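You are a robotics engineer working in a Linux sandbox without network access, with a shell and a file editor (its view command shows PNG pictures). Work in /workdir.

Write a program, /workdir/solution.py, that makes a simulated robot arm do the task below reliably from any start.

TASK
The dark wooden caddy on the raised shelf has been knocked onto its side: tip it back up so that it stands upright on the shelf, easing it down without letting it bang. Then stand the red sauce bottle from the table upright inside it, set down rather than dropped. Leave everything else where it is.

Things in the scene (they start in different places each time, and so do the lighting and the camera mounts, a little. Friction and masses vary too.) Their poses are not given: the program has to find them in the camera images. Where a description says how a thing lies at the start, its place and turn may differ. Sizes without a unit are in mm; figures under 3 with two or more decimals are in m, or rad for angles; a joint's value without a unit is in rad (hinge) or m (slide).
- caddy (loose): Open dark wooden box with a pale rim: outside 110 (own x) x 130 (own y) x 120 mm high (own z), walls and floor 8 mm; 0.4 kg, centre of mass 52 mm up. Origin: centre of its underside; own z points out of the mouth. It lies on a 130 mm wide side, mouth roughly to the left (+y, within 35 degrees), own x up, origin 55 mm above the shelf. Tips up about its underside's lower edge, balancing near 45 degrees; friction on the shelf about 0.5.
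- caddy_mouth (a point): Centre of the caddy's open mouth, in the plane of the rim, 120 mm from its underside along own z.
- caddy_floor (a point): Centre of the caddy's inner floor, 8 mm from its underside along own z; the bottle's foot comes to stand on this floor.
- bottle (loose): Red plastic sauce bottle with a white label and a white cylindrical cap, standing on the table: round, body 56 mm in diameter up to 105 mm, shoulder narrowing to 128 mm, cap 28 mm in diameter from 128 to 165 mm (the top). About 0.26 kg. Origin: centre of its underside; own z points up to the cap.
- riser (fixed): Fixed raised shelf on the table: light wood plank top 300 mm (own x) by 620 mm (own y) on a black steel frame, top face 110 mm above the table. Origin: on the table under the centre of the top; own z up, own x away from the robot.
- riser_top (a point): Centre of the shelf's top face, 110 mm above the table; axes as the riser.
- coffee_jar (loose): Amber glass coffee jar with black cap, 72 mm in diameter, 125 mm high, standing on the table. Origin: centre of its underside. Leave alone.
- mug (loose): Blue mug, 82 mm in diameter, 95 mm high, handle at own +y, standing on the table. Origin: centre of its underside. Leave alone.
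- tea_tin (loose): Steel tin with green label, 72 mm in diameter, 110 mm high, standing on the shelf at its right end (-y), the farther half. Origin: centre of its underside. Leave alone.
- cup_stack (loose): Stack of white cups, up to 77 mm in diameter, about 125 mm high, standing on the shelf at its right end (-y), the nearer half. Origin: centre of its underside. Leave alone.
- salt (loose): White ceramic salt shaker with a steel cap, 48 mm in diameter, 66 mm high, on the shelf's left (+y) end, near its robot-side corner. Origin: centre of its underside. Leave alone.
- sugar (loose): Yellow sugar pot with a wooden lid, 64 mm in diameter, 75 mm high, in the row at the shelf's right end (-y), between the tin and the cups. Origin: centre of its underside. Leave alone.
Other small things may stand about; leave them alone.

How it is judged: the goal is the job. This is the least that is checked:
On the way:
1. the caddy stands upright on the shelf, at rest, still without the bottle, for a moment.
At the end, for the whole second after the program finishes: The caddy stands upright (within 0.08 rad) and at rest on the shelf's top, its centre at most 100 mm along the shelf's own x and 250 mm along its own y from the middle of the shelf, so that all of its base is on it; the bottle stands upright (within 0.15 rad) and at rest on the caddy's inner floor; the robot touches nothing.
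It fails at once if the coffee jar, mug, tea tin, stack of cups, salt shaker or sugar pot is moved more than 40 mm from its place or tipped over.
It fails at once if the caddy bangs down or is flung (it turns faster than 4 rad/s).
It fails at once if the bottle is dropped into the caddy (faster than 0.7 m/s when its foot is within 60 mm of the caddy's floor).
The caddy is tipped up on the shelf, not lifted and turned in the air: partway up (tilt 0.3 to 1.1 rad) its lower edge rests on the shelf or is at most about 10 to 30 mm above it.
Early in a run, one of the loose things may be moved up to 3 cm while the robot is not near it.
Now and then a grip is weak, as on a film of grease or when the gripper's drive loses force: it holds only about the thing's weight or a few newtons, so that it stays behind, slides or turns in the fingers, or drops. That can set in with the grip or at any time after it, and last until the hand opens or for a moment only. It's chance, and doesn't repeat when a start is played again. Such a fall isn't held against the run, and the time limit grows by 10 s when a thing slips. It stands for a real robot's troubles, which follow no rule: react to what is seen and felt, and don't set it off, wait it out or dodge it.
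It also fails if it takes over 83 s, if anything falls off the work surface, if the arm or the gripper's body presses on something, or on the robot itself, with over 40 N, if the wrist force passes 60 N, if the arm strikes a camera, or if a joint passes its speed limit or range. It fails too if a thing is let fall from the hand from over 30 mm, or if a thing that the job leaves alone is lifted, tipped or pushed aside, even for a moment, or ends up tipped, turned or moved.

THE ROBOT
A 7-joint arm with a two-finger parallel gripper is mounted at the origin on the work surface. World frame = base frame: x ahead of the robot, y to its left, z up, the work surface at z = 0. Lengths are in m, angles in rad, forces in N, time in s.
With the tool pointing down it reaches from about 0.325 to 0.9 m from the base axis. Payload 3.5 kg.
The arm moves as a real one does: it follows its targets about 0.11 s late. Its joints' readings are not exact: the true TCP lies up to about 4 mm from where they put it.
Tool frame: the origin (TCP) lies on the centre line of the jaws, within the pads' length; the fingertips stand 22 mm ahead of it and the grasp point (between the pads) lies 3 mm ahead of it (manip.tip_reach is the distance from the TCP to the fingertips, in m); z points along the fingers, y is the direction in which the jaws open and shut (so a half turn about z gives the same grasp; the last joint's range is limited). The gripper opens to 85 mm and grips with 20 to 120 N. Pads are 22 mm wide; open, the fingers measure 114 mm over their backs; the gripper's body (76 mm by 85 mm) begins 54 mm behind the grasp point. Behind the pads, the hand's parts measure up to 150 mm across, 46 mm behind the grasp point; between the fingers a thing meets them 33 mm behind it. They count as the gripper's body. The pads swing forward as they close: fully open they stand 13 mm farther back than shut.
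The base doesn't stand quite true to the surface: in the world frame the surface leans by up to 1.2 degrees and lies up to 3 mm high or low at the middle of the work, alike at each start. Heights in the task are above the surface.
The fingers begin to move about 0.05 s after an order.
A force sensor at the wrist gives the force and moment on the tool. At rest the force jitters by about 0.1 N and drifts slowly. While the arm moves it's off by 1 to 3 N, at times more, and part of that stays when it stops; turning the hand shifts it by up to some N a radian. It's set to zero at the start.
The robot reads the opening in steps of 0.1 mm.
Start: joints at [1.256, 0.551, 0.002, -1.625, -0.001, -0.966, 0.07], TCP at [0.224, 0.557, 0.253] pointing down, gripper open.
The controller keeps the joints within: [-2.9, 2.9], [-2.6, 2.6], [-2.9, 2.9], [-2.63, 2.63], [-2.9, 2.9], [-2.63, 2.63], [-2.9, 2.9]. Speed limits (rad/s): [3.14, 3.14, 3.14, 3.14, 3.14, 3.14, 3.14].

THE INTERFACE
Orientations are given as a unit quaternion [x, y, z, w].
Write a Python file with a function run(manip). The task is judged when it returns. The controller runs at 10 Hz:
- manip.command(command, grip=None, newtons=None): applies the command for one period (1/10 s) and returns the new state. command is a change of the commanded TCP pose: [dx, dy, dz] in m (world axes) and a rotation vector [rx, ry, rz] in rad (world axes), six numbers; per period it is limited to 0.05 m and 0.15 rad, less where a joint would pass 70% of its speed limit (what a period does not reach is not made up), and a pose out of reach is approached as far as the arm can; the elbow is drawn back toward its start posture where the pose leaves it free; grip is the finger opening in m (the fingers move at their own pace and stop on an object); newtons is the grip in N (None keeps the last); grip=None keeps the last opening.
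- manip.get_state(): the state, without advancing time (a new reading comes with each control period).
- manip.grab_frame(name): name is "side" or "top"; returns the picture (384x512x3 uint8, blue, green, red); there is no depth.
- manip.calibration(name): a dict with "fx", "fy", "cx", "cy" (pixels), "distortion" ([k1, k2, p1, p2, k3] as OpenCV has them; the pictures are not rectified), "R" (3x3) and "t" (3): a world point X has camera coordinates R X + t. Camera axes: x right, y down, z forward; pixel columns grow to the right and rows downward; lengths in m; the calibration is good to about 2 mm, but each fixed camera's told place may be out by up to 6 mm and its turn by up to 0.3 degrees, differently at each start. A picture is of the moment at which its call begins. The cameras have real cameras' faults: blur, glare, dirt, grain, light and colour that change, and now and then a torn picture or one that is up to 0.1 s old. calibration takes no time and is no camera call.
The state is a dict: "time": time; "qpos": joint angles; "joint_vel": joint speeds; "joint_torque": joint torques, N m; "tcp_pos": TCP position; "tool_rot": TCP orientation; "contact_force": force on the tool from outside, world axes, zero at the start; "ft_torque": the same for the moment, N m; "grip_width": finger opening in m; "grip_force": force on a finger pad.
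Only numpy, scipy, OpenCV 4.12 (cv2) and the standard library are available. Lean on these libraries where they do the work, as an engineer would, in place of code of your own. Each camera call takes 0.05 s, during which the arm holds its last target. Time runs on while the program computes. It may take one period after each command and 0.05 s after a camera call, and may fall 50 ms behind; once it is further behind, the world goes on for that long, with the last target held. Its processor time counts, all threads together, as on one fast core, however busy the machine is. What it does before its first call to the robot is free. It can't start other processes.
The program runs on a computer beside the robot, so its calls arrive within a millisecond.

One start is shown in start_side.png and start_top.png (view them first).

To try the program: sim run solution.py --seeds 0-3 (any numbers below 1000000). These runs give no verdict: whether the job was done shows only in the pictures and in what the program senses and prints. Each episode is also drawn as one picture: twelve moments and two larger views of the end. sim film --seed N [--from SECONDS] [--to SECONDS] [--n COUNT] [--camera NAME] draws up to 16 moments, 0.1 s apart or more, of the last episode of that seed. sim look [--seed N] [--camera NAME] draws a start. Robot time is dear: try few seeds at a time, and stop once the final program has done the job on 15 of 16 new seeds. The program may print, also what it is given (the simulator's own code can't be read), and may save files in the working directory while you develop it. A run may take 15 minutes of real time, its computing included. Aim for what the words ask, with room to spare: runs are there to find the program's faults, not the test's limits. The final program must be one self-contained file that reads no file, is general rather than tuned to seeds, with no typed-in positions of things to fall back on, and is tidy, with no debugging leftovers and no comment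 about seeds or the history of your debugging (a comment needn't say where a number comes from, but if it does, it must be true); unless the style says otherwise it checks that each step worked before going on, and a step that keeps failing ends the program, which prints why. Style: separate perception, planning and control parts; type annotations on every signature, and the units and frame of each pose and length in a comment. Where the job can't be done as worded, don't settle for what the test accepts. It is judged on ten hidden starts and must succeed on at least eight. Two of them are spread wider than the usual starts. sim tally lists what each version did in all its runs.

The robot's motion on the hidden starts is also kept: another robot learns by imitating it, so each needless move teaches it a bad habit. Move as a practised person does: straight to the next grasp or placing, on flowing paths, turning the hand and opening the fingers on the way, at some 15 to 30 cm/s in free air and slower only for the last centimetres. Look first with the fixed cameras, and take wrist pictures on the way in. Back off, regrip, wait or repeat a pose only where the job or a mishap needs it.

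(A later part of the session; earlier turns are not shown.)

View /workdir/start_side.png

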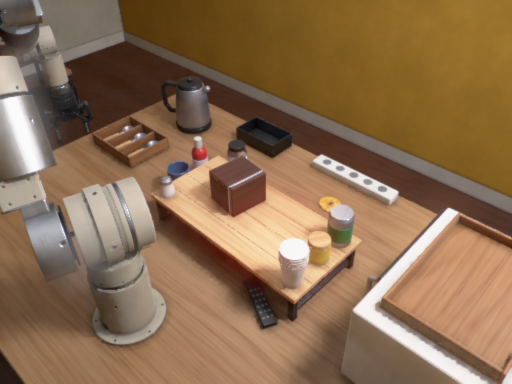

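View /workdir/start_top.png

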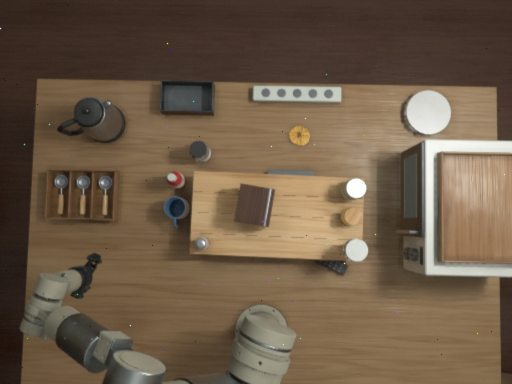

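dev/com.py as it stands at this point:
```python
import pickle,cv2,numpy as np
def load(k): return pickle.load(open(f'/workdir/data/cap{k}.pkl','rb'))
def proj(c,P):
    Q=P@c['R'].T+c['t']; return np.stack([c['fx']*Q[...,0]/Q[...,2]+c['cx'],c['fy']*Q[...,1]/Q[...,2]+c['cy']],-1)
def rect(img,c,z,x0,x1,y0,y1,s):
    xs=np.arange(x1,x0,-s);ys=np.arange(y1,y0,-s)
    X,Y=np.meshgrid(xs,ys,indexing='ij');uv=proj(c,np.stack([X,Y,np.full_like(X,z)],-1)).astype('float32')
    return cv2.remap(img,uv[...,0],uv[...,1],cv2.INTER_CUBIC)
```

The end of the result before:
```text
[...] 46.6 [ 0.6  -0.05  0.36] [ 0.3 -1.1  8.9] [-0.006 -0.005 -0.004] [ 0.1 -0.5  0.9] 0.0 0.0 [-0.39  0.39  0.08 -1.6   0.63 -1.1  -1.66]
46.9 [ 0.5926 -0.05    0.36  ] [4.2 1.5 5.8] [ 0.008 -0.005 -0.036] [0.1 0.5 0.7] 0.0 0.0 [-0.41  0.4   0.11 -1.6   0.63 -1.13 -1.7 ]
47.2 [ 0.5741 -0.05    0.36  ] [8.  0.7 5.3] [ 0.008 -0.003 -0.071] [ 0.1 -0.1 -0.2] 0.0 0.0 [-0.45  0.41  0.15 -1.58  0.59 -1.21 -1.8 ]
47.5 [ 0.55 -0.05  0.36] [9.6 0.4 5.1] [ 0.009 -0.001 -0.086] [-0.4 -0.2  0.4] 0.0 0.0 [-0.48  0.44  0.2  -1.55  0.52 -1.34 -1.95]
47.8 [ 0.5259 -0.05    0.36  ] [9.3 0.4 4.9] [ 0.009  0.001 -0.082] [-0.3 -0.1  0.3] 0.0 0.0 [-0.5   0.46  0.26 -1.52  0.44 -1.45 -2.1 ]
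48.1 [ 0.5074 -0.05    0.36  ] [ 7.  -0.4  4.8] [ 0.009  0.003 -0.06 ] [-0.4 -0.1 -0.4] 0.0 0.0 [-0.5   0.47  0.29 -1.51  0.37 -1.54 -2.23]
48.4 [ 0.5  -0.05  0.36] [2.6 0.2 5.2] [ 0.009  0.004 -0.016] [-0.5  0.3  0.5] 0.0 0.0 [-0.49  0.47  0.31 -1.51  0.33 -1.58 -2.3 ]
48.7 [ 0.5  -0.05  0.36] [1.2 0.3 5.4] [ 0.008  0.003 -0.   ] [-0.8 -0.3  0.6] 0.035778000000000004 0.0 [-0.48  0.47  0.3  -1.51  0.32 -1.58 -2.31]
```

```bash
cd /workdir/dev; cat > kin.py <<'E'
import pickle,numpy as np,cv2,os
from scipy.spatial.transform import Rotation as R
from scipy.optimize import least_squares
np.set_printoptions(suppress=True,linewidth=200,precision=4)
AX=np.array([[0,0,1],[0,1,0],[0,0,1],[0,-1,0],[0,0,1],[0,-1,0],[0,0,1.]])
def fk(q,x,pts=False):
    Rm=np.eye(3);p=np.zeros(3);P=[]
    for i in range(7):
        Rm=Rm@cv2.Rodrigues(AX[i]*q[i])[0]; p=p+Rm@x[3*i:3*i+3];P.append(p)
    return (np.array(P) if pts else p),Rm@cv2.Rodrigues(x[21:24])[0]
if __name__=='__main__':
    log=pickle.load(open('../data/probe.pkl','rb'))[0][::6]
    Q=[s['qpos'] for _,_,s in log];P=[s['tcp_pos'] for _,_,s in log];M=[R.from_quat(s['tool_rot']).as_matrix() for _,_,s in log]
    def res(x):
        r=[]
        for q,p,m in zip(Q,P,M):
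            a,b=fk(q,x); r+=[a-p,0.3*cv2.Rodrigues(b@m.T)[0].ravel()]
        return np.r_[np.concatenate(r),1e-4*x]
    x0=np.zeros(24);x0[2:21:3]=.2;x0[23]=1
    s=least_squares(res,x0,max_nfev=40);print(np.abs(s.fun).max());print(s.x.reshape(-1,3));np.save('kin.npy',s.x)
E
python3 kin.py
```

```text
0.0003141235134479591
[[ 0.      0.0586  0.3439]
 [-0.      0.0586  0.2633]
 [ 0.     -0.0471  0.2633]
 [-0.     -0.0471  0.1961]
 [ 0.     -0.0322  0.1961]
 [ 0.     -0.0322  0.158 ]
 [-0.     -0.      0.158 ]
 [ 0.      0.      3.1412]]
```

```bash
cd /workdir/dev; cat > b0.py <<'E'
from com import *
T=[]
for k in (2,6,12,15,18,22,3,1,14,21):
    d=load(k); f=np.median(d['top'],0).astype('float32'); b,g,r=cv2.split(f); red=(r-2*g+b)/(r+g+b+40)
    y,x=np.unravel_index(cv2.blur(red,(9,9)).argmax(),red.shape); c=d['cal']['top']
    ray=c['R'].T@[(x-c['cx'])/c['fx'],(y-c['cy'])/c['fy'],1]; o=-c['R'].T@c['t']; P=o+ray*(0.1-o[2])/ray[2]
    col=[]
    for n in('top','side'):
        im=np.median(d[n],0).astype('uint8'); u=proj(d['cal'][n],P).round().astype(int)
        b,g,r=cv2.split(im.astype('float32')); red=(r-2*g+b)/(r+g+b+40)
        h=14 if n=='top' else 26
        for a in (im,cv2.cvtColor(np.clip(red*300+40,0,255).astype('uint8'),cv2.COLOR_GRAY2BGR)):
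            z=cv2.resize(a[u[1]-h:u[1]+h,u[0]-14:u[0]+14],None,fx=7,fy=7,interpolation=cv2.INTER_CUBIC)
            if n=='side':
                for hh in (0,.025,.05,.075,.1,.128,.165):
                    q=(proj(d['cal'][n],np.r_[P[:2]-0.028*np.array([.6,.8]),hh])-u+[14,h]+.5)*7; cv2.line(z,(0,int(q[1])),(30,int(q[1])),(0,255,0))
            col.append(z)
    T.append(np.vstack(col))
cv2.imwrite('../pics/z.png',np.hstack(T))
E
python3 b0.py
```

View /workdir/pics/z.png

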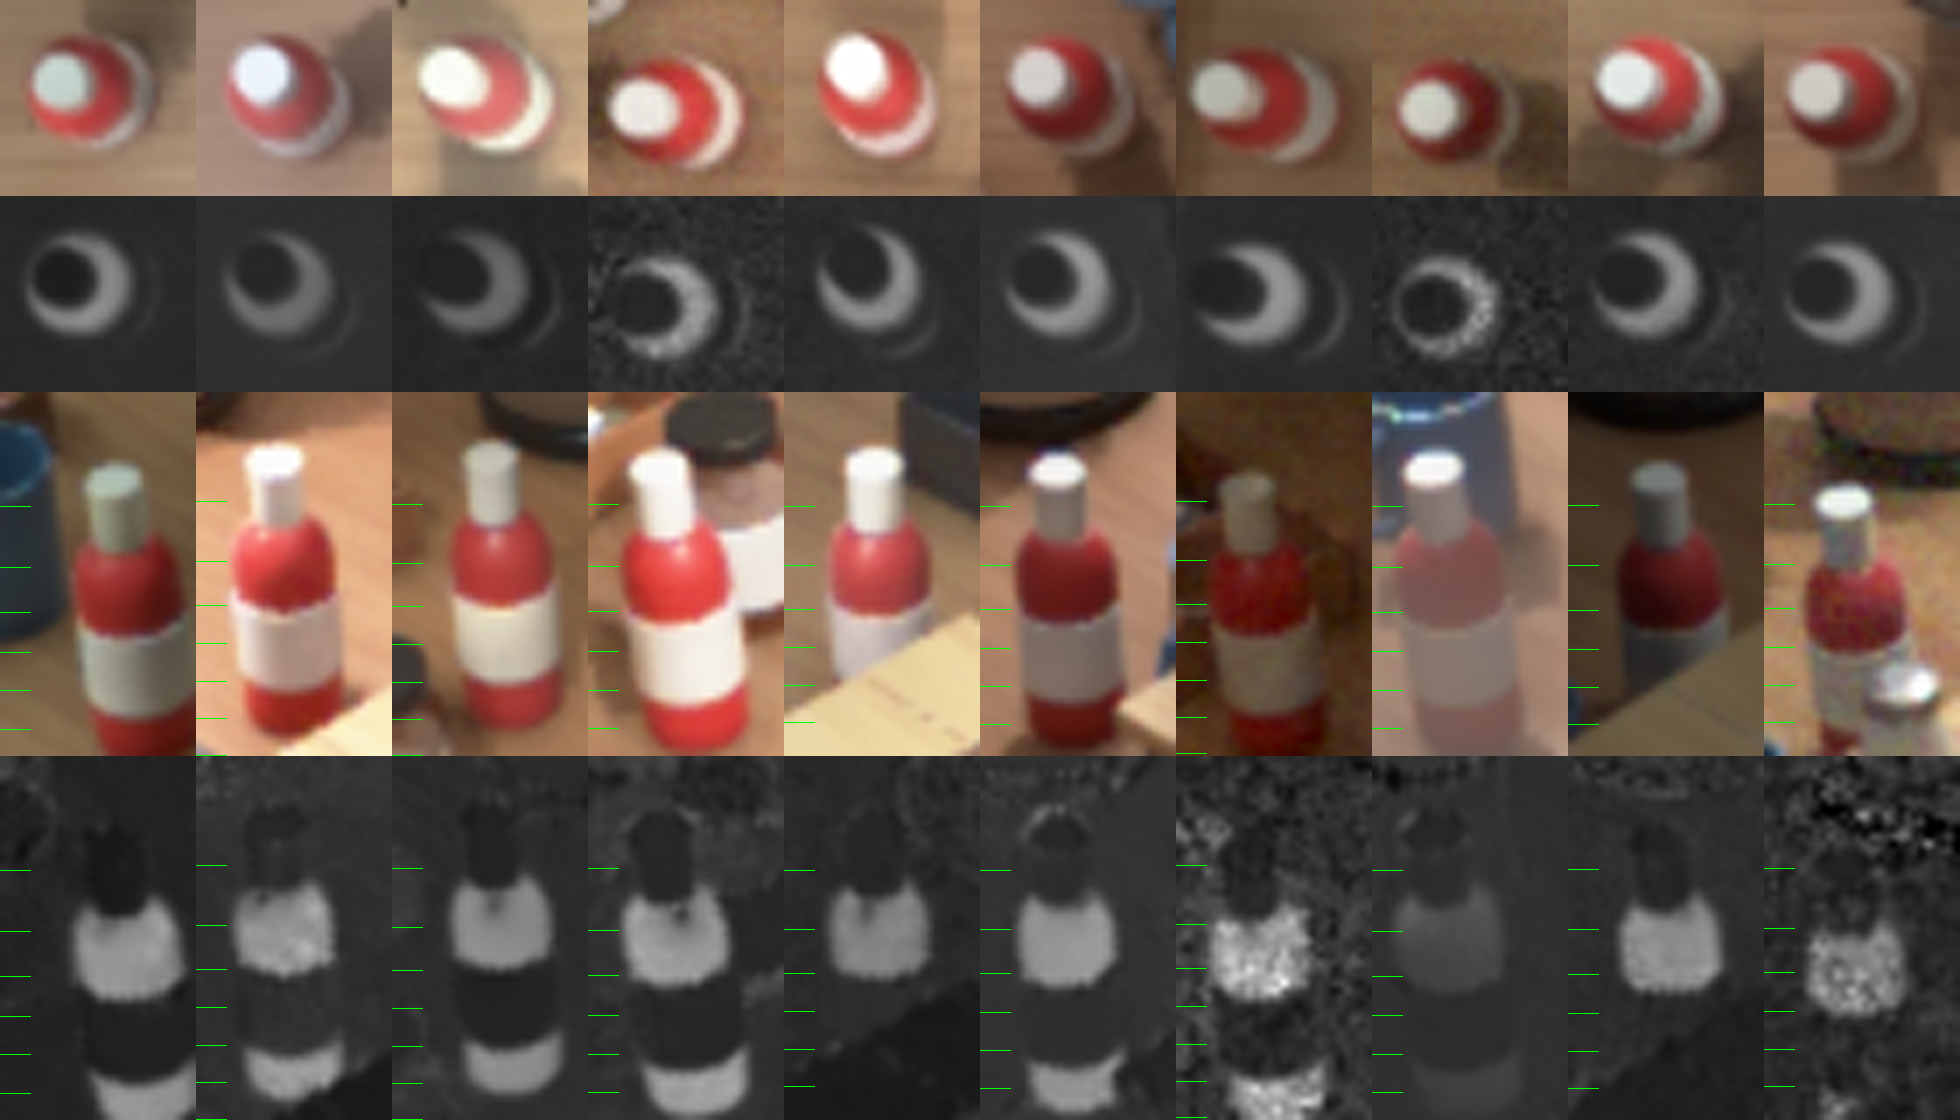

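```bash
cd /workdir; cat > dev/part1.py <<'E'
"""Tip a fallen caddy upright on its shelf, then stand a sauce bottle inside it.

The hand pinches a side wall of the caddy at the mouth and rolls it up about its lower edge,
which the wrist force keeps on the shelf. The bottle is carried by its cap and set down by touch.

Units: m, rad, s, N; image positions in pixels (column, row). Unless a comment says otherwise,
poses are in the TABLE frame: the robot's base frame, leant so that the work surface is z = 0.
A "plan pose" is (x, y, yaw) in that frame.
"""
from __future__ import annotations

import itertools
import math
from dataclasses import dataclass, replace
from functools import cached_property
from typing import Any, Callable, Iterator, Sequence

import cv2
import numpy as np
from scipy.optimize import least_squares
from scipy.spatial.transform import Rotation, Slerp

Array = np.ndarray
cv2.setNumThreads(1)


class StepFailed(Exception):
    """A step did not work; the message says why."""


# ======================================================================================
# Geometry of the cell and the things (m)
# ======================================================================================

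UP = np.array([0.0, 0.0, 1.0])

# The table frame in the base frame, from touching the table and the shelf with the fingertips.
TABLE_LEAN = Rotation.from_rotvec([-0.015, -0.008, 0.0])
TABLE_ORIGIN = np.array([0.0, 0.0, -0.0064])

FLANGE_RADIUS, FLANGE_HEIGHT = 0.100, 0.011   # the robot's foot, about the base frame's z
SHELF_DEPTH, SHELF_LENGTH, SHELF_Z = 0.300, 0.620, 0.110   # own x, own y, height of the top
CADDY_X, CADDY_Y, CADDY_Z, WALL = 0.110, 0.130, 0.120, 0.008   # along the caddy's own axes
FLOOR_Z, RIM_Z = SHELF_Z + WALL, SHELF_Z + CADDY_Z   # heights of the upright caddy
BOTTLE_RADIUS, BOTTLE_HEIGHT, CAP_WIDTH = 0.028, 0.165, 0.028
# The bottle in slices from the foot up: (height, radius) below, the same above, whether red.
BOTTLE_SLICES = (((0.000, 0.027), (0.028, 0.028), True),
                 ((0.028, 0.028), (0.084, 0.028), False),
                 ((0.084, 0.028), (0.105, 0.028), True),
                 ((0.105, 0.028), (0.120, 0.022), True),
                 ((0.120, 0.022), (0.128, 0.014), True),
                 ((0.128, 0.014), (0.165, 0.014), False))


def heading(yaw: float) -> Array:
    """The level unit vector at `yaw` (rad) from x."""
    return np.array([math.cos(yaw), math.sin(yaw), 0.0])


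def place(points: Array, pose: Sequence[float]) -> Array:
    """Points (m) given in the frame of a plan pose, in the table frame."""
    c, s = math.cos(pose[2]), math.sin(pose[2])
    return points @ np.array([[c, s, 0.0], [-s, c, 0.0], [0.0, 0.0, 1.0]]) + [pose[0], pose[1], 0.0]


def relative(point: Array, pose: Sequence[float]) -> Array:
    """A table-frame point (m) in the frame of a plan pose."""
    return place(point - [pose[0], pose[1], 0.0], (0.0, 0.0, -pose[2]))


def box(size_x: float, size_y: float, heights: Sequence[float]) -> Array:
    """Corners (m, own frame) of a box centred on its own z axis."""
    return np.array(list(itertools.product((-size_x / 2, size_x / 2), (-size_y / 2, size_y / 2), heights)))


def ring(height: float, radius: float, count: int) -> Array:
    """Points (m, own frame) on a circle about own z."""
    angle = np.linspace(0.0, 2 * math.pi, count, endpoint=False)
    return np.column_stack([radius * np.cos(angle), radius * np.sin(angle), np.full(count, height)])


@dataclass(frozen=True)
class Caddy:
    """`pose` is the plan pose of the middle of its footprint. That pose's x runs along the
    130 mm sides; when the caddy lies, its y points out of the mouth."""
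    pose: Array
    upright: bool


@dataclass(frozen=True)
class Bottle:
    """`foot`: centre of the underside (m); `axis`: unit vector toward the cap; table frame."""
    foot: Array
    axis: Array


# ======================================================================================
# Perception
# ======================================================================================

SHELF_SHAPE = box(SHELF_DEPTH, SHELF_LENGTH, [SHELF_Z])
CADDY_SHAPES = {False: box(CADDY_Y, CADDY_Z, [SHELF_Z, SHELF_Z + CADDY_X]),   # keyed by "upright"
                True: box(CADDY_Y, CADDY_X, [SHELF_Z, RIM_Z])}
FLANGE_SHAPE = TABLE_LEAN.inv().apply(
    np.vstack([ring(z, FLANGE_RADIUS, 48) for z in (0.0, FLANGE_HEIGHT)]) - TABLE_ORIGIN)
# The part of the flange's rim that the arm leaves in view at the start: first bearing, span (rad).
FLANGE_IN_VIEW = {"top": (-0.95, 2.5), "side": (-3.75, 3.65)}
SLICE_POINTS = np.array([np.vstack([ring(*low, 16), ring(*high, 16)]) for low, high, _ in BOTTLE_SLICES])
CAMERA_ERROR = np.array([0.0035] * 3 + [0.003] * 3)   # spread of the told place (m) and turn (rad)
MIN_OUTLINE_MATCH, MIN_BOTTLE_MATCH = 0.28, 0.45


@dataclass(frozen=True)
class Camera:
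    """`rot` turns table axes into camera axes; `pos` is in the table frame (m)."""
    matrix: Array
    distortion: Array
    rot: Array
    pos: Array

    @staticmethod
    def from_calibration(told: dict[str, Any]) -> Camera:
        matrix = np.array([[told["fx"], 0.0, told["cx"]], [0.0, told["fy"], told["cy"]], [0.0, 0.0, 1.0]])
        rot = np.asarray(told["R"])
        pos = TABLE_LEAN.inv().apply(-rot.T @ told["t"] - TABLE_ORIGIN)
        return Camera(matrix, np.asarray(told["distortion"]), rot @ TABLE_LEAN.as_matrix(), pos)

    def project(self, points: Array) -> Array:
        """Pixels, in the undistorted picture, of table-frame points (m)."""
        rays = (points - self.pos) @ (self.matrix @ self.rot).T
        return rays[..., :2] / rays[..., 2:]

    def point_at(self, pixel: Sequence[float], height: float) -> Array:
        """The table-frame point at `height` (m) that is seen at `pixel`."""
        ray = np.linalg.solve(self.matrix @ self.rot, [pixel[0], pixel[1], 1.0])
        return self.pos + ray * (height - self.pos[2]) / ray[2]

    def nudged(self, error: Array) -> Camera:
        """Moved by error[:3] (m, table axes) and turned by error[3:] (rad, camera axes)."""
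        return replace(self, rot=cv2.Rodrigues(error[3:])[0] @ self.rot, pos=self.pos + error[:3])


class View:
    """A picture, its camera, and the colour cues that tell the things from their ground."""

    def __init__(self, camera: Camera, frames: Sequence[Array]) -> None:
        image = frames[0]
        if len(frames) == 3:   # the median of three drops grain and a torn picture
            first, second, third = frames
            image = np.maximum(np.minimum(first, second), np.minimum(np.maximum(first, second), third))
        if camera.distortion.any():
            image = cv2.undistort(image, camera.matrix, camera.distortion)
        self.camera = camera
        self._blue, self._green, self._red = cv2.split(image.astype(np.float32))

    @cached_property
    def pale_wood(self) -> Array:
        """High on the shelf, even in shadow; lower on the table, lowest on the caddy."""
        return self._green - 0.7 * self._blue

    @cached_property
    def warmth(self) -> Array:
        """High on the table, low on the robot's grey paint."""
        return np.log((self._red + 8) / (self._blue + 8))

    @cached_property
    def redness(self) -> Array:
        """High on the bottle's red plastic, near zero on wood and on white."""
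        return (self._red - 2 * self._green + self._blue) / (self._red + self._green + self._blue + 40)

    @cached_property
    def slope(self) -> Array:
        """Gradient of `pale_wood`, scaled by the local contrast so that exposure drops out."""
        smooth = cv2.GaussianBlur(self.pale_wood, (0, 0), 2.0)
        across, down = cv2.Sobel(smooth, cv2.CV_32F, 1, 0), cv2.Sobel(smooth, cv2.CV_32F, 0, 1)
        size = cv2.magnitude(across, down)
        scale = size + cv2.blur(size, (31, 31)) + 1e-3
        return cv2.merge([across / scale, down / scale])


def sample(image: Array, pixels: Array) -> Array:
    """The image's values at an (n, m, 2) array of pixels."""
    return cv2.remap(image, pixels.astype(np.float32), None, cv2.INTER_LINEAR, borderMode=cv2.BORDER_REPLICATE)


def outline(shape: Array, pose: Sequence[float], camera: Camera, count: int) -> tuple[Array, Array]:
    """Points (m, own frame) along a convex shape's silhouette, and their outward image normals."""
    pixels = camera.project(place(shape, pose))
    hull = cv2.convexHull(pixels.astype(np.float32), returnPoints=False).ravel()
    hull = np.append(hull, hull[0])
    sides = np.diff(pixels[hull], axis=0)
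    lengths = np.linalg.norm(sides, axis=1)
    starts = np.append(0.0, np.cumsum(lengths))
    along = (np.arange(count) + 0.5) * starts[-1] / count
    side = np.searchsorted(starts, along) - 1
    share = ((along - starts[side]) / lengths[side])[:, None]
    points = (1 - share) * shape[hull[side]] + share * shape[hull[side + 1]]
    return points, sides[side, ::-1] * [1.0, -1.0] / lengths[side, None]


def search_outline(views: Sequence[View], shape: Array, darker: bool, region: Sequence[float],
                   span: Sequence[float], step: float, yaws: Sequence[float]) -> tuple[float, Array]:
    """Best match (-1..1) and plan pose of a shape darker or paler than its ground, on a grid of
    `step` (m) that reaches `span` (m) each way along the axes of the plan pose `region`."""
    grid = np.mgrid[-span[0]:span[0] + 1e-6:step, -span[1]:span[1] + 1e-6:step, 0:1].reshape(3, -1).T
    places = place(grid, region)
    best = (-1.0, np.array(region))
    for yaw in yaws:
        match = np.zeros(len(places))
        for view in views:
            camera = view.camera
            points, normals = outline(shape, (region[0], region[1], yaw), camera, 40)
            to_image = (camera.matrix @ camera.rot).astype(np.float32)
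            shifts = to_image @ (places - camera.pos).T.astype(np.float32)
            offsets = to_image @ place(points, (0.0, 0.0, yaw)).T.astype(np.float32)
            column, row, depth = shifts[:, :, None] + offsets[:, None, :]
            slopes = cv2.remap(view.slope, column / depth, row / depth, cv2.INTER_LINEAR)
            match += slopes.reshape(len(places), -1) @ normals.astype(np.float32).ravel()
        match *= (1.0 if darker else -1.0) / (40 * len(views))
        if match.max() > best[0]:
            best = (float(match.max()), np.append(places[match.argmax(), :2], yaw))
    return best


@dataclass(frozen=True)
class Edges:
    """Outline points (m, own frame), their image normals, and the pixels where they were seen."""
    points: Array
    normals: Array
    seen: Array
    weights: Array

    @staticmethod
    def find(cue: Array, camera: Camera, pose: Sequence[float], points: Array, normals: Array,
             reach: float) -> Edges:
        """Take the steepest outward rise of `cue` within `reach` pixels of each point."""
        pixels = camera.project(place(points, pose))
        steps = np.arange(-reach - 1.0, reach + 1.01, 0.25)
        lines = pixels[:, None] + steps[None, :, None] * normals[:, None]
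        tangents = (normals[:, ::-1] * [1.0, -1.0])[:, None]
        profiles = sum(sample(cue, lines + shift * tangents) for shift in (-1.0, 0.0, 1.0))
        rises = cv2.GaussianBlur(profiles[:, 8:] - profiles[:, :-8], (7, 1), 1.5)
        peak, height = rises.argmax(axis=1), rises.max(axis=1)
        weights = np.clip(height / max(np.percentile(height, 70), 1e-6), 0.0, 1.0)
        weights[(peak == 0) | (peak == rises.shape[1] - 1)] = 0.0
        return Edges(points, normals, pixels + steps[4 + peak, None] * normals, weights)

    def misfit(self, camera: Camera, pose: Sequence[float]) -> Array:
        """Weighted gaps (pixels) between model and picture, with outliers softened."""
        gaps = np.einsum("ij,ij->i", camera.project(place(self.points, pose)) - self.seen, self.normals)
        return self.weights * gaps / (1.0 + (gaps / 0.7) ** 2) ** 0.35


def fit_outline(views: Sequence[View], shape: Array, darker: bool, pose: Array) -> Array:
    """Refine a shape's plan pose on the edges in all views."""
    for reach in (4.0, 2.0):
        edges = [Edges.find(view.pale_wood if darker else -view.pale_wood, view.camera, pose,
                            *outline(shape, pose, view.camera, 64), reach) for view in views]
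        pose = least_squares(
            lambda trial: np.concatenate([e.misfit(v.camera, trial) for e, v in zip(edges, views)]),
            pose, method="lm", x_scale=[0.003, 0.003, 0.03], ftol=1e-3).x
    return pose


def register_cameras(views: dict[str, View], caddy: Caddy) -> dict[str, Camera]:
    """Correct the told camera poses so that both see the robot's foot at the origin, and the
    caddy in one place."""
    shape = CADDY_SHAPES[caddy.upright]
    origin = np.zeros(3)

    def cameras(state: Array) -> dict[str, Camera]:
        errors = state[3:].reshape(-1, 6) * CAMERA_ERROR
        return {name: view.camera.nudged(error) for (name, view), error in zip(views.items(), errors)}

    def misfit(state: Array) -> Array:
        parts = [state[3:]]
        for name, camera in cameras(state).items():
            parts += [flange_edges[name].misfit(camera, origin), caddy_edges[name].misfit(camera, state[:3])]
        return np.concatenate(parts)

    state = np.concatenate([caddy.pose, np.zeros(6 * len(views))])
    flange_edges, caddy_edges = {}, {}
    for reach in (6.0, 2.5):
        for name, camera in cameras(state).items():
            points, normals = outline(FLANGE_SHAPE, origin, camera, 96)
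            first, span = FLANGE_IN_VIEW[name]
            keep = (np.arctan2(points[:, 1], points[:, 0]) - first) % (2 * math.pi) < span
            flange_edges[name] = Edges.find(views[name].warmth, camera, origin, points[keep], normals[keep], reach)
            caddy_edges[name] = Edges.find(views[name].pale_wood, camera, state[:3],
                                           *outline(shape, state[:3], camera, 64), reach)
        state = least_squares(misfit, state, x_scale="jac", ftol=1e-3, max_nfev=10).x
    return cameras(state)


def find_shelf(views: Sequence[View]) -> Array:
    """The shelf's plan pose, searched for over the table ahead of the robot."""
    match, pose = search_outline(views, SHELF_SHAPE, False, (0.58, 0.0, 0.0), (0.24, 0.27), 0.015,
                                 np.radians(np.arange(-20, 21, 2.5)))
    if match < MIN_OUTLINE_MATCH:
        raise StepFailed("the shelf is not to be seen")
    return fit_outline(views, SHELF_SHAPE, False, pose)


def find_caddy(views: Sequence[View], upright: bool, region: Sequence[float], span: Sequence[float],
               yaws: Sequence[float]) -> tuple[float, Caddy]:
    """Match and pose of the caddy within `span` (m) of the plan pose `region`."""
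    shape = CADDY_SHAPES[upright]
    _, pose = search_outline(views, shape, True, region, span, 0.008, yaws)
    pose = fit_outline(views, shape, True, pose)
    match, _ = search_outline(views, shape, True, pose, (0.0, 0.0), 1.0, [pose[2]])
    return match, Caddy(pose, upright)


class BottleWindow:
    """The redness about a point in one view, to be compared with drawings of the bottle."""
    FINE = 4   # drawn pixels per picture pixel

    def __init__(self, view: View, centre: Array, radius: float) -> None:
        """`centre` in the table frame and `radius` in m."""
        self.camera = view.camera
        half = math.ceil(radius * self.camera.matrix[0, 0] / np.linalg.norm(centre - self.camera.pos))
        middle = np.round(self.camera.project(centre))
        self.corner, self.size = middle - half, 2 * half + 1
        patch = cv2.getRectSubPix(view.redness, (self.size, self.size), tuple(middle))
        self.seen = self._normalised(patch)

    @staticmethod
    def _normalised(patch: Array) -> Array:
        values = cv2.GaussianBlur(patch, (0, 0), 0.9).ravel().astype(float)
        values -= values.mean()
        return values / (np.linalg.norm(values) + 1e-9)

    def drawn(self, bottle: Bottle) -> Array:
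        """The bottle's red parts as this window would show them, normalised like `seen`."""
        across = np.cross(bottle.axis, UP if abs(bottle.axis[2]) < 0.7 else heading(0.0))
        across /= np.linalg.norm(across)
        points = SLICE_POINTS @ np.array([across, np.cross(bottle.axis, across), bottle.axis]) + bottle.foot
        pixels = (self.camera.project(points) - self.corner + 0.5) * self.FINE - 0.5
        slices = list(zip(np.round(pixels * 16).astype(np.int32), BOTTLE_SLICES))
        if bottle.axis @ (self.camera.pos - bottle.foot) < 0:
            slices.reverse()
        canvas = np.zeros((self.size * self.FINE,) * 2, np.uint8)
        for corners, (_, _, red) in slices:
            cv2.fillConvexPoly(canvas, cv2.convexHull(corners), 255 * red, cv2.LINE_AA, 4)
        patch = cv2.resize(canvas, (self.size, self.size), interpolation=cv2.INTER_AREA)
        return self._normalised(patch.astype(np.float32))


def bottle_match(windows: Sequence[BottleWindow], bottle: Bottle) -> float:
    """Mean correlation (-1..1) of the drawn bottle with the pictures."""
    return float(np.mean([window.drawn(bottle) @ window.seen for window in windows]))


def fit_bottle(windows: Sequence[BottleWindow], model: Callable[[Array], Bottle], count: int) -> Bottle:
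    """Fit `count` parameters of `model` (each in m of travel, zero at the first guess)."""
    def misfit(shift: Array) -> Array:
        return np.concatenate([window.drawn(model(shift)) - window.seen for window in windows])

    def jacobian(shift: Array) -> Array:
        return np.column_stack([(misfit(shift + d) - misfit(shift - d)) / 0.002 for d in 0.001 * np.eye(count)])

    return model(least_squares(misfit, np.zeros(count), jacobian, x_scale=0.01, ftol=3e-3, max_nfev=8).x)


def find_standing_bottle(views: Sequence[View], level: float, centre: Array, span: float) -> tuple[float, Bottle]:
    """Match and pose of the bottle standing at height `level`, within `span` of `centre` (all m)."""
    along = np.arange(-span, span + 1e-6, 0.007)
    shoulders = np.stack(np.broadcast_arrays(centre[0] + along[:, None], centre[1] + along, level + 0.105), axis=-1)
    redness = 0.0
    for view in views:
        contrast = cv2.blur(view.redness, (11, 11)) - cv2.blur(view.redness, (35, 35))
        redness = redness + sample(contrast, view.camera.project(shoulders))
    shoulder = shoulders[np.unravel_index(np.argmax(redness), shoulders.shape[:2])]
    foot = np.append(shoulder[:2], level)
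    windows = [BottleWindow(view, shoulder, 0.055) for view in views]
    bottle = fit_bottle(windows, lambda shift: Bottle(foot + np.append(shift, 0.0), UP), 2)
    return bottle_match(windows, bottle), bottle
E
cat > dev/t1.py <<'E'
from com import load,rect,proj
from part1 import *
import part1,time
np.set_printoptions(suppress=True,linewidth=200,precision=4)
def feat(im):
    g=np.log(cv2.cvtColor(im,cv2.COLOR_BGR2GRAY).astype('float32')+10); g=cv2.GaussianBlur(g,(0,0),2)
    return np.hypot(cv2.Sobel(g,cv2.CV_32F,1,0),cv2.Sobel(g,cv2.CV_32F,0,1))
F={};O=[];E=[]
for k in range(24):
    d=load(k);t=[time.process_time()]
    V={n:View(Camera.from_calibration(d['cal'][n]),d[n]) for n in('top','side')};L=list(V.values())
    sh=find_shelf(L);t+=[time.process_time()]
    m,c=find_caddy(L,False,sh,(.13,.26),np.radians(np.arange(-42,43,7)));t+=[time.process_time()]
    C=register_cameras(V,c);t+=[time.process_time()]
    E.append(np.concatenate([(C[n].point_at(V[n].camera.project(np.array([.55,.1,.15])),.15)-[.55,.1,.15])[:2] for n in V]))
    for n in V:V[n].camera=C[n]
    m,c=find_caddy(L,False,c.pose,(.04,.04),c.pose[2]+np.array([-.1,0,.1]));t+=[time.process_time()]
    mu,_=find_caddy(L,True,c.pose,(.04,.04),c.pose[2]+np.array([-.1,0,.1,1.57]));t+=[time.process_time()]
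    mb,b=find_standing_bottle(L,0,np.array([.55,.2]),.5);t+=[time.process_time()]
    bs=[find_standing_bottle([v],0,b.foot,.04) for v in L]
    cs=[fit_outline([v],CADDY_SHAPES[False],True,c.pose) for v in L]
    O.append(np.r_[bs[1][1].foot[:2]-bs[0][1].foot[:2],cs[1]-cs[0]])
    print(k,sh.round(3),relative(np.r_[c.pose[:2],0],sh)[:2].round(3),c.pose[2].round(2),'%.2f %.2f b %.2f %.2f %.2f'%(m,mu,mb,bs[0][0],bs[1][0]),b.foot[:2].round(3),(O[-1]*1e3).round(1),np.diff(t).round(2))
    for n in V:
        cc=C[n]; cal=dict(d['cal'][n],R=cc.rot,t=-cc.rot@cc.pos)
        for nm,r in {'strip':(0.03,0.88,1.1,-0.3,0.15),'tray':(0.04,0.45,0.75,0.55,0.9)}.items():
            F.setdefault((n,nm),[]).append(feat(rect(np.median(d[n],0).astype('uint8'),cal,*r,0.001)))
print(np.mean(O,0)*1e3,np.std(O,0)*1e3,'corr',np.mean(E,0)*1e3,np.std(E,0)*1e3)
for key,f in F.items():
    o=np.array([cv2.minMaxLoc(cv2.matchTemplate(a,f[4][25:-25,25:-25],cv2.TM_CCOEFF_NORMED))[3] for a in f])[:,::-1];o=o-np.median(o,0);print(key,o.std(0));print(o.T.astype(int))
E
cd dev; OMP_NUM_THREADS=1 python3 t1.py
```

```text
0 [ 0.459 -0.057 -0.081] [0.009 0.086] 0.01 0.71 0.66 b 0.92 0.90 0.94 [0.455 0.36 ] [ 0.2  0.9 -0.7 -0.4  6.9] [0.05 0.03 0.03 0.01 0.01 0.01]
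1 [ 0.626 -0.133 -0.072] [0.027 0.062] -0.55 0.60 0.55 b 0.94 0.94 0.96 [0.397 0.329] [ 1.1 -1.2 -0.9  0.1 -2. ] [0.04 0.03 0.03 0.01 0.01 0.01]
2 [ 0.565 -0.152  0.071] [0.007 0.053] -0.11 0.73 0.70 b 0.96 0.95 0.98 [0.456 0.32 ] [-1.5 -0.5 -0.1 -0.5  9.8] [0.04 0.03 0.03 0.01 0.01 0.02]
3 [ 0.553 -0.154 -0.071] [0.033 0.041] -0.45 0.67 0.63 b 0.94 0.94 0.95 [0.486 0.494] [-2.1  2.7  0.7 -0.5  6.6] [0.04 0.04 0.02 0.01 0.01 0.01]
4 [ 0.578 -0.066  0.015] [-0.003  0.048] -0.38 0.56 0.54 b 0.94 0.95 0.96 [0.514 0.402] [ -3.   -4.6  -2.4  -1.5 -23.4] [0.04 0.04 0.02 0.01 0.01 0.02]
5 [ 0.445 -0.045 -0.021] [0.046 0.066] -0.27 0.67 0.62 b 0.95 0.93 0.98 [0.595 0.343] [ 1.7 -1.  -0.5 -0.4 -6.1] [0.03 0.03 0.03 0.01 0.01 0.01]
6 [ 0.496 -0.141 -0.037] [0.001 0.035] -0.53 0.73 0.71 b 0.96 0.96 0.96 [0.613 0.296] [-2.8  0.6 -0.3 -0.  -1.7] [0.04 0.03 0.02 0.   0.   0.01]
7 [ 0.541 -0.033  0.043] [0.039 0.051] -0.17 0.61 0.56 b 0.95 0.94 0.96 [0.483 0.377] [ 1.5  2.5  0.2  0.4 -6.7] [0.03 0.03 0.03 0.01 0.   0.01]
8 [ 0.561 -0.01  -0.042] [-0.028  0.085] 0.13 0.60 0.58 b 0.96 0.95 0.97 [0.574 0.428] [-0.6  0.1 -0.1 -0.8 33.5] [0.03 0.03 0.03 0.01 0.01 0.02]
9 [ 0.595 -0.107  0.039] [-0.008  0.082] 0.31 0.66 0.62 b 0.93 0.91 0.96 [0.373 0.389] [ 2.7  0.9 -0.2  0.8 10.8] [0.03 0.04 0.03 0.01 0.01 0.02]
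10 [ 0.557 -0.147 -0.06 ] [-0.009  0.017] 0.13 0.73 0.70 b 0.96 0.95 0.98 [0.41  0.336] [ 2.   2.4 -0.4  0.   5.4] [0.04 0.04 0.03 0.01 0.01 0.02]
11 [ 0.459 -0.016 -0.054] [0.017 0.024] -0.48 0.69 0.66 b 0.96 0.95 0.97 [0.547 0.403] [-0.7  0.9  0.3  0.5  4.6] [0.03 0.03 0.02 0.   0.01 0.02]
12 [ 0.492 -0.125 -0.065] [0.012 0.081] -0.49 0.69 0.66 b 0.95 0.94 0.97 [0.537 0.41 ] [ 5.   0.6 -0.5  1.  -3. ] [0.03 0.03 0.02 0.01 0.01 0.02]
13 [ 0.632 -0.102 -0.037] [-0.008  0.082] -0.56 0.61 0.57 b 0.97 0.96 0.98 [0.622 0.336] [ -2.2  -1.8  -1.1  -0.9 -10. ] [0.03 0.03 0.03 0.01 0.01 0.02]
14 [ 0.481 -0.054  0.064] [0.006 0.062] 0.14 0.66 0.59 b 0.96 0.94 0.98 [0.537 0.337] [ 2.2 -0.  -0.1 -0.4 19.3] [0.04 0.03 0.02 0.   0.   0.01]
15 [ 0.594 -0.1   -0.024] [0.001 0.023] 0.18 0.70 0.61 b 0.94 0.94 0.95 [0.434 0.369] [ 0.7  2.3  1.3  0.4 11.3] [0.03 0.03 0.02 0.   0.   0.01]
16 [ 0.535  0.013 -0.071] [0.021 0.029] -0.31 0.57 0.54 b 0.96 0.95 0.96 [0.524 0.438] [-0.2 -1.  -1.  -0.8 -3.3] [0.03 0.03 0.02 0.   0.   0.01]
17 [ 0.464 -0.043 -0.022] [-0.008  0.044] -0.03 0.71 0.59 b 0.95 0.95 0.95 [0.481 0.333] [ 2.  -0.2  0.3 -0.   2.5] [0.03 0.03 0.02 0.   0.01 0.01]
18 [ 0.471 -0.123 -0.069] [0.033 0.055] -0.11 0.74 0.71 b 0.96 0.96 0.97 [0.651 0.245] [ 4.7  2.6 -0.8  0.3  1.3] [0.03 0.03 0.02 0.   0.   0.01]
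19 [ 0.571 -0.081  0.004] [-0.02   0.026] 0.32 0.70 0.62 b 0.94 0.93 0.96 [0.572 0.319] [ 2.2  4.1 -0.2  0.2 20.4] [0.03 0.03 0.02 0.   0.01 0.01]
20 [ 0.551 -0.072 -0.08 ] [-0.013  0.07 ] -0.14 0.66 0.62 b 0.95 0.93 0.97 [0.382 0.45 ] [ 1.   0.7 -0.  -0.   8.1] [0.03 0.03 0.02 0.   0.   0.01]
21 [ 0.539 -0.026 -0.094] [0.03  0.078] -0.5 0.50 0.47 b 0.95 0.94 0.96 [0.532 0.394] [  1.1  -1.6  -1.   -0.8 -10.4] [0.03 0.03 0.03 0.   0.01 0.01]
22 [ 0.65  -0.091  0.021] [-0.013  0.092] 0.21 0.50 0.44 b 0.96 0.95 0.97 [0.564 0.335] [-0.6 -0.6  0.2  0.1 10.9] [0.03 0.03 0.02 0.   0.01 0.01]
23 [ 0.612 -0.045 -0.067] [0.028 0.081] -0.42 0.55 0.52 b 0.95 0.93 0.97 [0.36  0.281] [  1.2   0.1  -0.1   0.5 -16. ] [0.03 0.03 0.02 0.01 0.01 0.01]
[ 0.645   0.3688 -0.3151 -0.1194  2.8749] [ 2.0603  1.8208  0.712   0.5843 12.0835] corr [-0.5375 -2.2221  0.8998 -2.1986] [4.7765 4.6264 5.4587 5.5609]
('top', 'strip') [1.2849 1.9773]
[[ 1 -1  1  2  0  0  3 -1  0 -1  1  1  2 -1  0  0  1  0  3 -1  1 -2 -1  1]
 [ 3  2  0  3  1  0  3  1  0 -1  0  0 -1  1 -3  0  0  0 -1  0 -3  1  2  2]]
('top', 'tray') [2.6127 1.4714]
[[-1 -1 -5  0  1  2  0 -1  3  0 -5  0  7  0  3  1  1  1  5  1  4 -1  0 -1]
 [ 1 -1 -1  4  0 -1  3  0  0 -2 -1  1  0  0 -2  1  0 -1  0 -1 -1 -3 -1  0]]
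('side', 'strip') [4.4339 4.668 ]
[[  2   0   2   1   1  -2 -21   0  -2   1   1  -1   1   2  -2  -2  -1  -3  -2  -3   0   0   1   1]
 [  3   3   1   1   3   0  20   2  -3  -1  -1  -2   1   4  -5  -2   0  -1  -2  -3  -4   1   3  -1]]
('side', 'tray') [2.1344 2.6874]
[[-1  1  2 -1  4 -1  2 -4  2 -4 -1  1 -1  2  1 -1  0  0 -5  0  1 -3 -2  0]
 [ 0  3  1  0  8  3  0 -1  1 -4 -1  0 -1  2 -1 -1  2  0 -4 -1 -1  0 -1  0]]
```

```bash
cd /workdir; cat > dev/part2.py <<'E'


class Eyes:
    """The two fixed cameras."""

    def __init__(self, manip: Any) -> None:
        self._manip = manip
        self.cameras = {name: Camera.from_calibration(manip.calibration(name)) for name in ("top", "side")}

    def view(self, name: str, frames: int = 1) -> View:
        return View(self.cameras[name], [self._manip.grab_frame(name) for _ in range(frames)])

    def views(self, frames: int = 1) -> list[View]:
        return [self.view(name, frames) for name in self.cameras]

    def survey(self) -> tuple[Array, Caddy, Bottle]:
        """The first look: correct the cameras; the shelf's plan pose, the caddy, the bottle."""
        views = self.views(3)
        shelf = find_shelf(views)
        match, caddy = find_caddy(views, False, shelf, (0.13, 0.26), np.radians(np.arange(-42, 43, 7)))
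        if match < MIN_OUTLINE_MATCH:
            raise StepFailed("the caddy is not to be seen")
        self.cameras = register_cameras(dict(zip(self.cameras, views)), caddy)
        for view, camera in zip(views, self.cameras.values()):
            view.camera = camera
        match, bottle = find_standing_bottle(views, 0.0, np.array([0.55, 0.2]), 0.5)
        if match < MIN_BOTTLE_MATCH:
            raise StepFailed("the bottle is not to be seen")
        return (fit_outline(views, SHELF_SHAPE, False, shelf),
                Caddy(fit_outline(views, CADDY_SHAPES[False], True, caddy.pose), False), bottle)


# ======================================================================================
# Planning
# ======================================================================================

PERIOD = 0.1                                   # s
FREE_SPEED, ACCELERATION = 0.28, 0.7           # m/s, m/s^2
TURN_SPEED = 1.0                               # rad/s
HAND_LENGTH, WRIST_REACH = 0.316, 0.80         # m: wrist to TCP; easy wrist distance from the base axis
HAND_DOWN = Rotation.from_matrix([[0, 1, 0], [1, 0, 0], [0, 0, -1]])   # fingers down, jaws along x
PINCH_PITCH = math.radians(35)                 # the fingers point this far below level into the mouth
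PINCH_DEPTH = 0.014                            # m, TCP inside the plane of the rim
CAP_GRIP = 0.151                               # m, TCP above the bottle's foot


@dataclass(frozen=True)
class Pose:
    """A TCP pose in the table frame (m)."""
    pos: Array
    rot: Rotation

    def moved(self, shift: Array) -> Pose:
        return Pose(self.pos + shift, self.rot)

    def backed(self, distance: float) -> Pose:
        """Drawn back by `distance` (m) along the fingers."""
        return self.moved(-distance * self.rot.apply(UP))


@dataclass(frozen=True)
class Waypoint:
    """The path cuts this corner from `blend` (m) before it; `speed` (m/s) limits the leg to it."""
    pose: Pose
    blend: float = 0.0
    speed: float = FREE_SPEED


def hand(yaw: float, lean: float = 0.0) -> Rotation:
    """Jaws level at `yaw`; the fingers swung by `lean` from straight down, about the jaws (rad)."""
    return Rotation.from_euler("xz", [lean, yaw]) * HAND_DOWN


def plan_path(start: Pose, waypoints: Sequence[Waypoint], start_speed: float = 0.0,
              end_speed: float = 0.0) -> list[Pose]:
    """One pose per control period along a path with rounded corners and ramped speed (m/s)."""
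    corners = np.array([start.pos] + [w.pose.pos for w in waypoints])
    legs = np.maximum(np.linalg.norm(np.diff(corners, axis=0), axis=1), 1e-5)
    marks = np.append(0.0, np.cumsum(legs))
    along = np.linspace(0.0, marks[-1], 400)

    def on_legs(distance: Array) -> Array:
        return np.column_stack([np.interp(distance, marks, corners[:, axis]) for axis in range(3)])

    points = on_legs(along)
    blends = [0.0] + [w.blend for w in waypoints[:-1]] + [0.0]
    for i in range(1, len(waypoints)):
        before = blends[i] * min(1.0, legs[i - 1] / (blends[i - 1] + blends[i] + 1e-9))
        after = blends[i] * min(1.0, legs[i] / (blends[i] + blends[i + 1] + 1e-9))
        inside = (along > marks[i] - before) & (along < marks[i] + after)
        u = ((along[inside] - marks[i] + before) / (before + after + 1e-9))[:, None]
        enter, leave = on_legs(np.array([marks[i] - before, marks[i] + after]))
        points[inside] = (1 - u) ** 2 * enter + 2 * u * (1 - u) * corners[i] + u ** 2 * leave

    # The hand's turn is spread over each leg with a soft start and finish.
    turns = Slerp(marks, Rotation.concatenate([start.rot] + [w.pose.rot for w in waypoints]))
    leg = np.minimum(np.searchsorted(marks, along, side="right") - 1, len(legs) - 1)
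    share = (along - marks[leg]) / legs[leg]
    turned = np.minimum(marks[leg] + legs[leg] * share ** 2 * (3 - 2 * share), marks[-1])
    rots = turns(turned)

    steps = np.diff(points, axis=0)
    lengths = np.maximum(np.linalg.norm(steps, axis=1), 1e-9)
    bends = np.linalg.norm(np.diff(steps / lengths[:, None], axis=0), axis=1) / lengths[1:]
    angles = (rots[1:] * rots[:-1].inv()).magnitude()
    limit = np.array([w.speed for w in waypoints])[leg]
    limit[1:-1] = np.minimum(limit[1:-1], np.sqrt(1.5 * ACCELERATION / (bends + 1e-9)))
    limit[1:] = np.minimum(limit[1:], TURN_SPEED * lengths / (angles + 1e-9))
    limit[0], limit[-1] = start_speed, min(end_speed, limit[-1])
    gain = 2 * ACCELERATION * np.append(0.0, np.cumsum(lengths))
    squared = np.minimum(np.minimum.accumulate(limit ** 2 - gain) + gain,
                         np.minimum.accumulate((limit ** 2 + gain)[::-1])[::-1] - gain)
    speeds = np.sqrt(np.maximum(squared, 1e-10))
    times = np.append(0.0, np.cumsum(2 * lengths / (speeds[1:] + speeds[:-1])))

    ticks = np.linspace(0.0, times[-1], math.ceil(times[-1] / PERIOD) + 1)[1:]
    positions = np.column_stack([np.interp(ticks, times, points[:, axis]) for axis in range(3)])
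    return [Pose(pos, rot) for pos, rot in zip(positions, turns(np.interp(ticks, times, turned)))]


@dataclass(frozen=True)
class Tipping:
    """How the lying caddy is rolled up. Table frame, m and rad."""
    yaw: float      # bearing of the edge that it rolls on
    pivot: Array    # middle of that edge
    side: float     # the wall held: +1 the farther, -1 the nearer
    slide: Array    # how far the edge is drawn along the shelf on the way

    def pose(self, tilt: float) -> Pose:
        """The TCP when the caddy has been raised by `tilt` (0 lying, pi/2 upright)."""
        grip = [self.side * (CADDY_Y - WALL) / 2, CADDY_Z - PINCH_DEPTH, CADDY_X / 2 + 0.002]
        pos = self.pivot + self.slide * tilt / (math.pi / 2) + Rotation.from_euler("xz", [tilt, self.yaw]).apply(grip)
        return Pose(pos, hand(self.yaw, tilt + PINCH_PITCH - math.pi / 2))

    @property
    def result(self) -> Caddy:
        middle = self.pivot + self.slide - CADDY_X / 2 * heading(self.yaw + math.pi / 2)
        return Caddy(np.append(middle[:2], self.yaw), True)


def plan_tipping(caddy: Caddy, shelf: Array, side: float | None = None) -> Tipping:
    """Hold the farther wall, away from the salt, if the wrist reaches it easily. End well inside
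    the shelf's edges and clear of the row of things at its right end."""
    pivot = place(np.array([0.0, -CADDY_Z / 2, SHELF_Z]), caddy.pose)
    plan = Tipping(float(caddy.pose[2]), pivot, 1.0, np.zeros(3))
    if side is None:
        wrist = plan.pose(0.0).backed(HAND_LENGTH).pos
        side = 1.0 if np.linalg.norm(wrist[:2]) < WRIST_REACH else -1.0
    end = relative(np.append(plan.result.pose[:2], 0.0), shelf)
    safe_end = np.clip(end, [-0.055, -0.105, 0.0], [0.055, 0.12, 0.0])
    return replace(plan, side=side, slide=place(safe_end - end, (0.0, 0.0, shelf[2])))


def route_to_mouth(start: Pose, tipping: Tipping) -> list[Waypoint]:
    """Come in above the caddy's height, drop in front of the mouth, and enter along the fingers."""
    pinch = tipping.pose(0.0)
    before = pinch.backed(0.075)
    back = (start.pos - before.pos) * [1.0, 1.0, 0.0]
    back /= max(np.linalg.norm(back), 0.07)
    outward = heading(tipping.yaw + math.pi / 2)
    back += outward * max(0.0, 0.3 - back @ outward)
    above = before.moved(0.07 * back + 0.05 * UP)
    return [Waypoint(above, 0.06), Waypoint(before, 0.025), Waypoint(pinch.backed(0.035), 0.0, 0.16),
            Waypoint(pinch, 0.0, 0.09)]


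def plan_cap_grip(bottle: Bottle, shelf: Array) -> Pose:
    """From above, with the hand's narrow side to the shelf's left end, where the salt stands."""
    x, y, _ = relative(bottle.foot, shelf)
    off_x, off_y = x + SHELF_DEPTH / 2 - 0.04, y - SHELF_LENGTH / 2 + 0.035
    yaw = shelf[2]
    if off_x < 0.0 and math.hypot(off_x, off_y) < 0.14:
        yaw += np.clip(math.atan2(-off_x, off_y), 0.0, 1.2)
    return Pose(bottle.foot + CAP_GRIP * UP, hand(yaw))


def at_height(pose: Pose, height: float) -> Pose:
    """The pose moved straight up or down to `height` (m)."""
    return pose.moved((height - pose.pos[2]) * UP)


def route_to_cap(start: Pose, grip: Pose) -> list[Waypoint]:
    """Rise out of the caddy, cross above it, and come straight down over the cap."""
    return [Waypoint(at_height(start, max(start.pos[2], RIM_Z + 0.075)), 0.04),
            Waypoint(at_height(grip, RIM_Z + 0.055), 0.075),
            Waypoint(grip.moved(0.035 * UP)), Waypoint(grip, 0.0, 0.10)]


def route_into_caddy(start: Pose, seat: Pose) -> list[Waypoint]:
    """Lift the bottle clear of its neighbours, carry it over the rim, lower it to just above `seat`."""
    carry = seat.pos[2] - FLOOR_Z + RIM_Z + 0.055
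    return [Waypoint(at_height(start, carry), 0.10), Waypoint(at_height(seat, carry), 0.05),
            Waypoint(seat.moved(0.04 * UP), 0.0, 0.2), Waypoint(seat.moved(0.005 * UP), 0.0, 0.07)]


# ======================================================================================
# Control
# ======================================================================================

BUMP_FORCE = 14.0   # N


class Arm:
    """Steps the TCP through table-frame poses, and takes out the servo's standing error."""

    def __init__(self, manip: Any) -> None:
        self._manip = manip
        self._read(manip.get_state())
        self.target = self._sent = self.pose
        self._error = np.zeros(6)   # measured less sent: m and rad, table axes
        self.speed = 0.0            # m/s, of the target
        self.opening: float | None = None   # m, sent with each step
        self.newtons: float | None = None

    def _read(self, state: dict[str, Any]) -> None:
        to_table = TABLE_LEAN.inv()
        self.pose = Pose(to_table.apply(state["tcp_pos"] - TABLE_ORIGIN), to_table * Rotation.from_quat(state["tool_rot"]))
        self.force = to_table.apply(state["contact_force"])   # N, on the tool
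        self.width = float(state["grip_width"])               # m
        self.pad_force = float(state["grip_force"])           # N

    def step(self, target: Pose, free: bool = True) -> None:
        """One period toward `target`. The standing error is learnt only in `free` air."""
        before = self._sent
        shift = target.pos - self._error[:3] - before.pos
        turn = (Rotation.from_rotvec(-self._error[3:]) * target.rot * before.rot.inv()).as_rotvec()
        shift *= 0.049 / max(np.linalg.norm(shift), 0.049)
        turn *= 0.149 / max(np.linalg.norm(turn), 0.149)
        command = TABLE_LEAN.apply([shift, turn]).ravel()
        self._read(self._manip.command(command, grip=self.opening, newtons=self.newtons))
        self._sent = Pose(before.pos + shift, Rotation.from_rotvec(turn) * before.rot)
        self.speed = float(np.linalg.norm(target.pos - self.target.pos)) / PERIOD
        self.target = target
        if free:   # the arm runs one period behind what is sent
            error = np.append(self.pose.pos - before.pos, (self.pose.rot * before.rot.inv()).as_rotvec())
            self._error += 0.25 * (error - self._error)

    def hold(self, periods: int = 1) -> None:
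        for _ in range(periods):
            self.step(self.target, free=False)

    def travel(self, waypoints: Sequence[Waypoint], end_speed: float = 0.0) -> Iterator[float]:
        """Follow the waypoints, yielding the straight distance (m) left after each period."""
        resting = self.force
        for pose in plan_path(self.target, waypoints, self.speed, end_speed):
            self.step(pose)
            if np.linalg.norm(self.force - resting) > BUMP_FORCE:
                self.step(self.pose, free=False)
                self.speed = 0.0
                raise StepFailed("the hand bumped into something")
            yield float(np.linalg.norm(waypoints[-1].pose.pos - pose.pos))

    def move(self, waypoints: Sequence[Waypoint]) -> None:
        for _ in self.travel(waypoints):
            pass

    def close(self, newtons: float) -> None:
        """Shut the fingers until they stop."""
        self.opening, self.newtons = 0.0, newtons
        self.hold(2)
        for _ in range(10):
            width = self.width
            self.hold()
            if width - self.width < 0.002:
                break

    def open(self, opening: float) -> None:
        """Let go: return once the fingers have parted enough for the hand to leave."""
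        parted = min(self.width + 0.012, opening - 0.002)
        self.opening = opening
        for _ in range(8):
            self.hold()
            if self.width >= parted:
                break

    def press_down(self, force_z: float, travel: float) -> bool:
        """Creep down by at most `travel` (m) until the upward force passes `force_z` (N)."""
        for _ in range(round(travel / 0.001)):
            if self.force[2] > force_z:
                return True
            self.step(self.target.moved(-0.001 * UP), free=False)
        return bool(self.force[2] > force_z)


def run(manip: Any) -> None:
    eyes, arm = Eyes(manip), Arm(manip)
    shelf, caddy, bottle = eyes.survey()
    tip = plan_tipping(caddy, shelf)
    print(shelf, caddy, bottle, tip)
    arm.opening = 0.045
    arm.move(route_to_mouth(arm.target, tip))
    arm.hold()
    f0 = arm.force
    arm.close(80.0)
    off = 0.0
    for u in np.linspace(0, 1, 36)[1:]:
        off += np.clip(0.00008 * (arm.force[2] - f0[2] + 1.0), -0.0004, 0.001)
        arm.step(tip.pose(math.pi / 2 * u * u * (3 - 2 * u)).moved(off * UP), free=False)
    print('off', off)
    arm.newtons = 20.0
    arm.press_down(f0[2] + 5, 0.01)
    arm.hold(2)
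    arm.open(0.045)
    views = eyes.views()
    print(find_standing_bottle(views, 0, bottle.foot, 0.05))
    grip = plan_cap_grip(bottle, shelf)
    for left in arm.travel(route_to_cap(arm.target, grip)):
        if arm.target.pos[2] > RIM_Z + 0.03:
            arm.opening = 0.06
    views = eyes.views()
    print(tip.result, find_caddy(views, True, tip.result.pose, (0.04, 0.04), [tip.yaw]))
    arm.close(25.0)
    seat = Pose(np.append(tip.result.pose[:2], FLOOR_Z + CAP_GRIP), grip.rot)
    for left in arm.travel(route_into_caddy(arm.target, seat), 0.01):
        pass
    arm.press_down(arm.force[2] + 3, 0.015)
    arm.open(0.06)
    arm.move([Waypoint(arm.target.moved(0.08 * UP))])
    arm.hold()
    print(find_standing_bottle(eyes.views(), FLOOR_Z, seat.pos, 0.05))
E
cat > dev/wrap.py <<'E'
# appended to the solution for development runs: records everything
import pickle as _pk, os as _os, time as _tm
_run=run
class _Rec:
    def __init__(s,m): s.m=m;s.log=[];s.frames=[];s.tip_reach=m.tip_reach;s.t=0
    def calibration(s,n): return s.m.calibration(n)
    def get_state(s): return s.m.get_state()
    def grab_frame(s,n):
        f=s.m.grab_frame(n);s.frames.append((s.t,n,f));return f
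    def command(s,c,grip=None,newtons=None):
        st=s.m.command(c,grip=grip,newtons=newtons);s.t=st['time'];s.log.append((np.array(c),grip,newtons,st));return st
def run(manip):
    r=_Rec(manip)
    try:_run(r)
    finally:
        nm='/workdir/data/run_%d.pkl'%(abs(int(manip.calibration('top')['t'][0]*1e7))%100000)
        _pk.dump(dict(log=r.log,frames=r.frames,cal={n:manip.calibration(n) for n in('top','side')}),open(nm,'wb'));print('log',nm[14:-4])
E
cat > dev/show.py <<'E'
import pickle,sys,numpy as np
from scipy.spatial.transform import Rotation as R
np.set_printoptions(suppress=True,linewidth=220,precision=4)
d=pickle.load(open(f'/workdir/data/{sys.argv[1]}.pkl','rb'));a,b=(map(float,sys.argv[2:4]) if len(sys.argv)>2 else (0,99))
for c,g,n,s in d['log']:
    if a<=s['time']<=b:
        z=R.from_quat(s['tool_rot']).apply([0,0,1])
        print('%.2f'%s['time'],s['tcp_pos'],'v%3d'%(np.linalg.norm(c[:3])*1e3),'lean%4.0f'%(np.degrees(np.arccos(-z[2]))*np.sign(z[1])),'F',s['contact_force'].round(1),'T',s['ft_torque'].round(2),g,n,'w%.1f f%.0f'%(s['grip_width']*1e3,s['grip_force']))
E
cat dev/part1.py dev/part2.py dev/wrap.py > dev/try.py; sim run dev/try.py --seeds 0
```

```text
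seed 0: ran (18.4 s)
  peaks (forces smoothed over 0.04 s; joint_speed as a share of its limit): {'wrist_N': 12.99, 'joint_speed': 0.44}
  printed:
    [ 0.45458955 -0.05866835 -0.08065243] Caddy(pose=array([0.47532396, 0.02782174, 0.01253863]), upright=False) Bottle(foot=array([0.4554293 , 0.36011027, 0.        ]), axis=array([0., 0., 1.])) Tipping(yaw=0.012538629215178489, pivot=array([ 0.47607626, -0.03217354,  0.11      ]), side=1.0, slide=array([0., 0., 0.]))
    off -0.0017348209770212011
    (0.8792464406353491, Bottle(foot=array([0.45844658, 0.34342933, 0.        ]), axis=array([0., 0., 1.])))
    Caddy(pose=array([ 0.47676586, -0.08716922,  0.01253863]), upright=True) (0.5723122119903564, Caddy(pose=array([ 0.47838881, -0.09163971,  0.01796031]), upright=True))
    (0.4077663561194383, Bottle(foot=array([ 0.46171522, -0.10811741,  0.118     ]), axis=array([0., 0., 1.])))
    log run_69991
seed 0 drawn, picture: /workdir/pics/film_26_0.png
1 run
```

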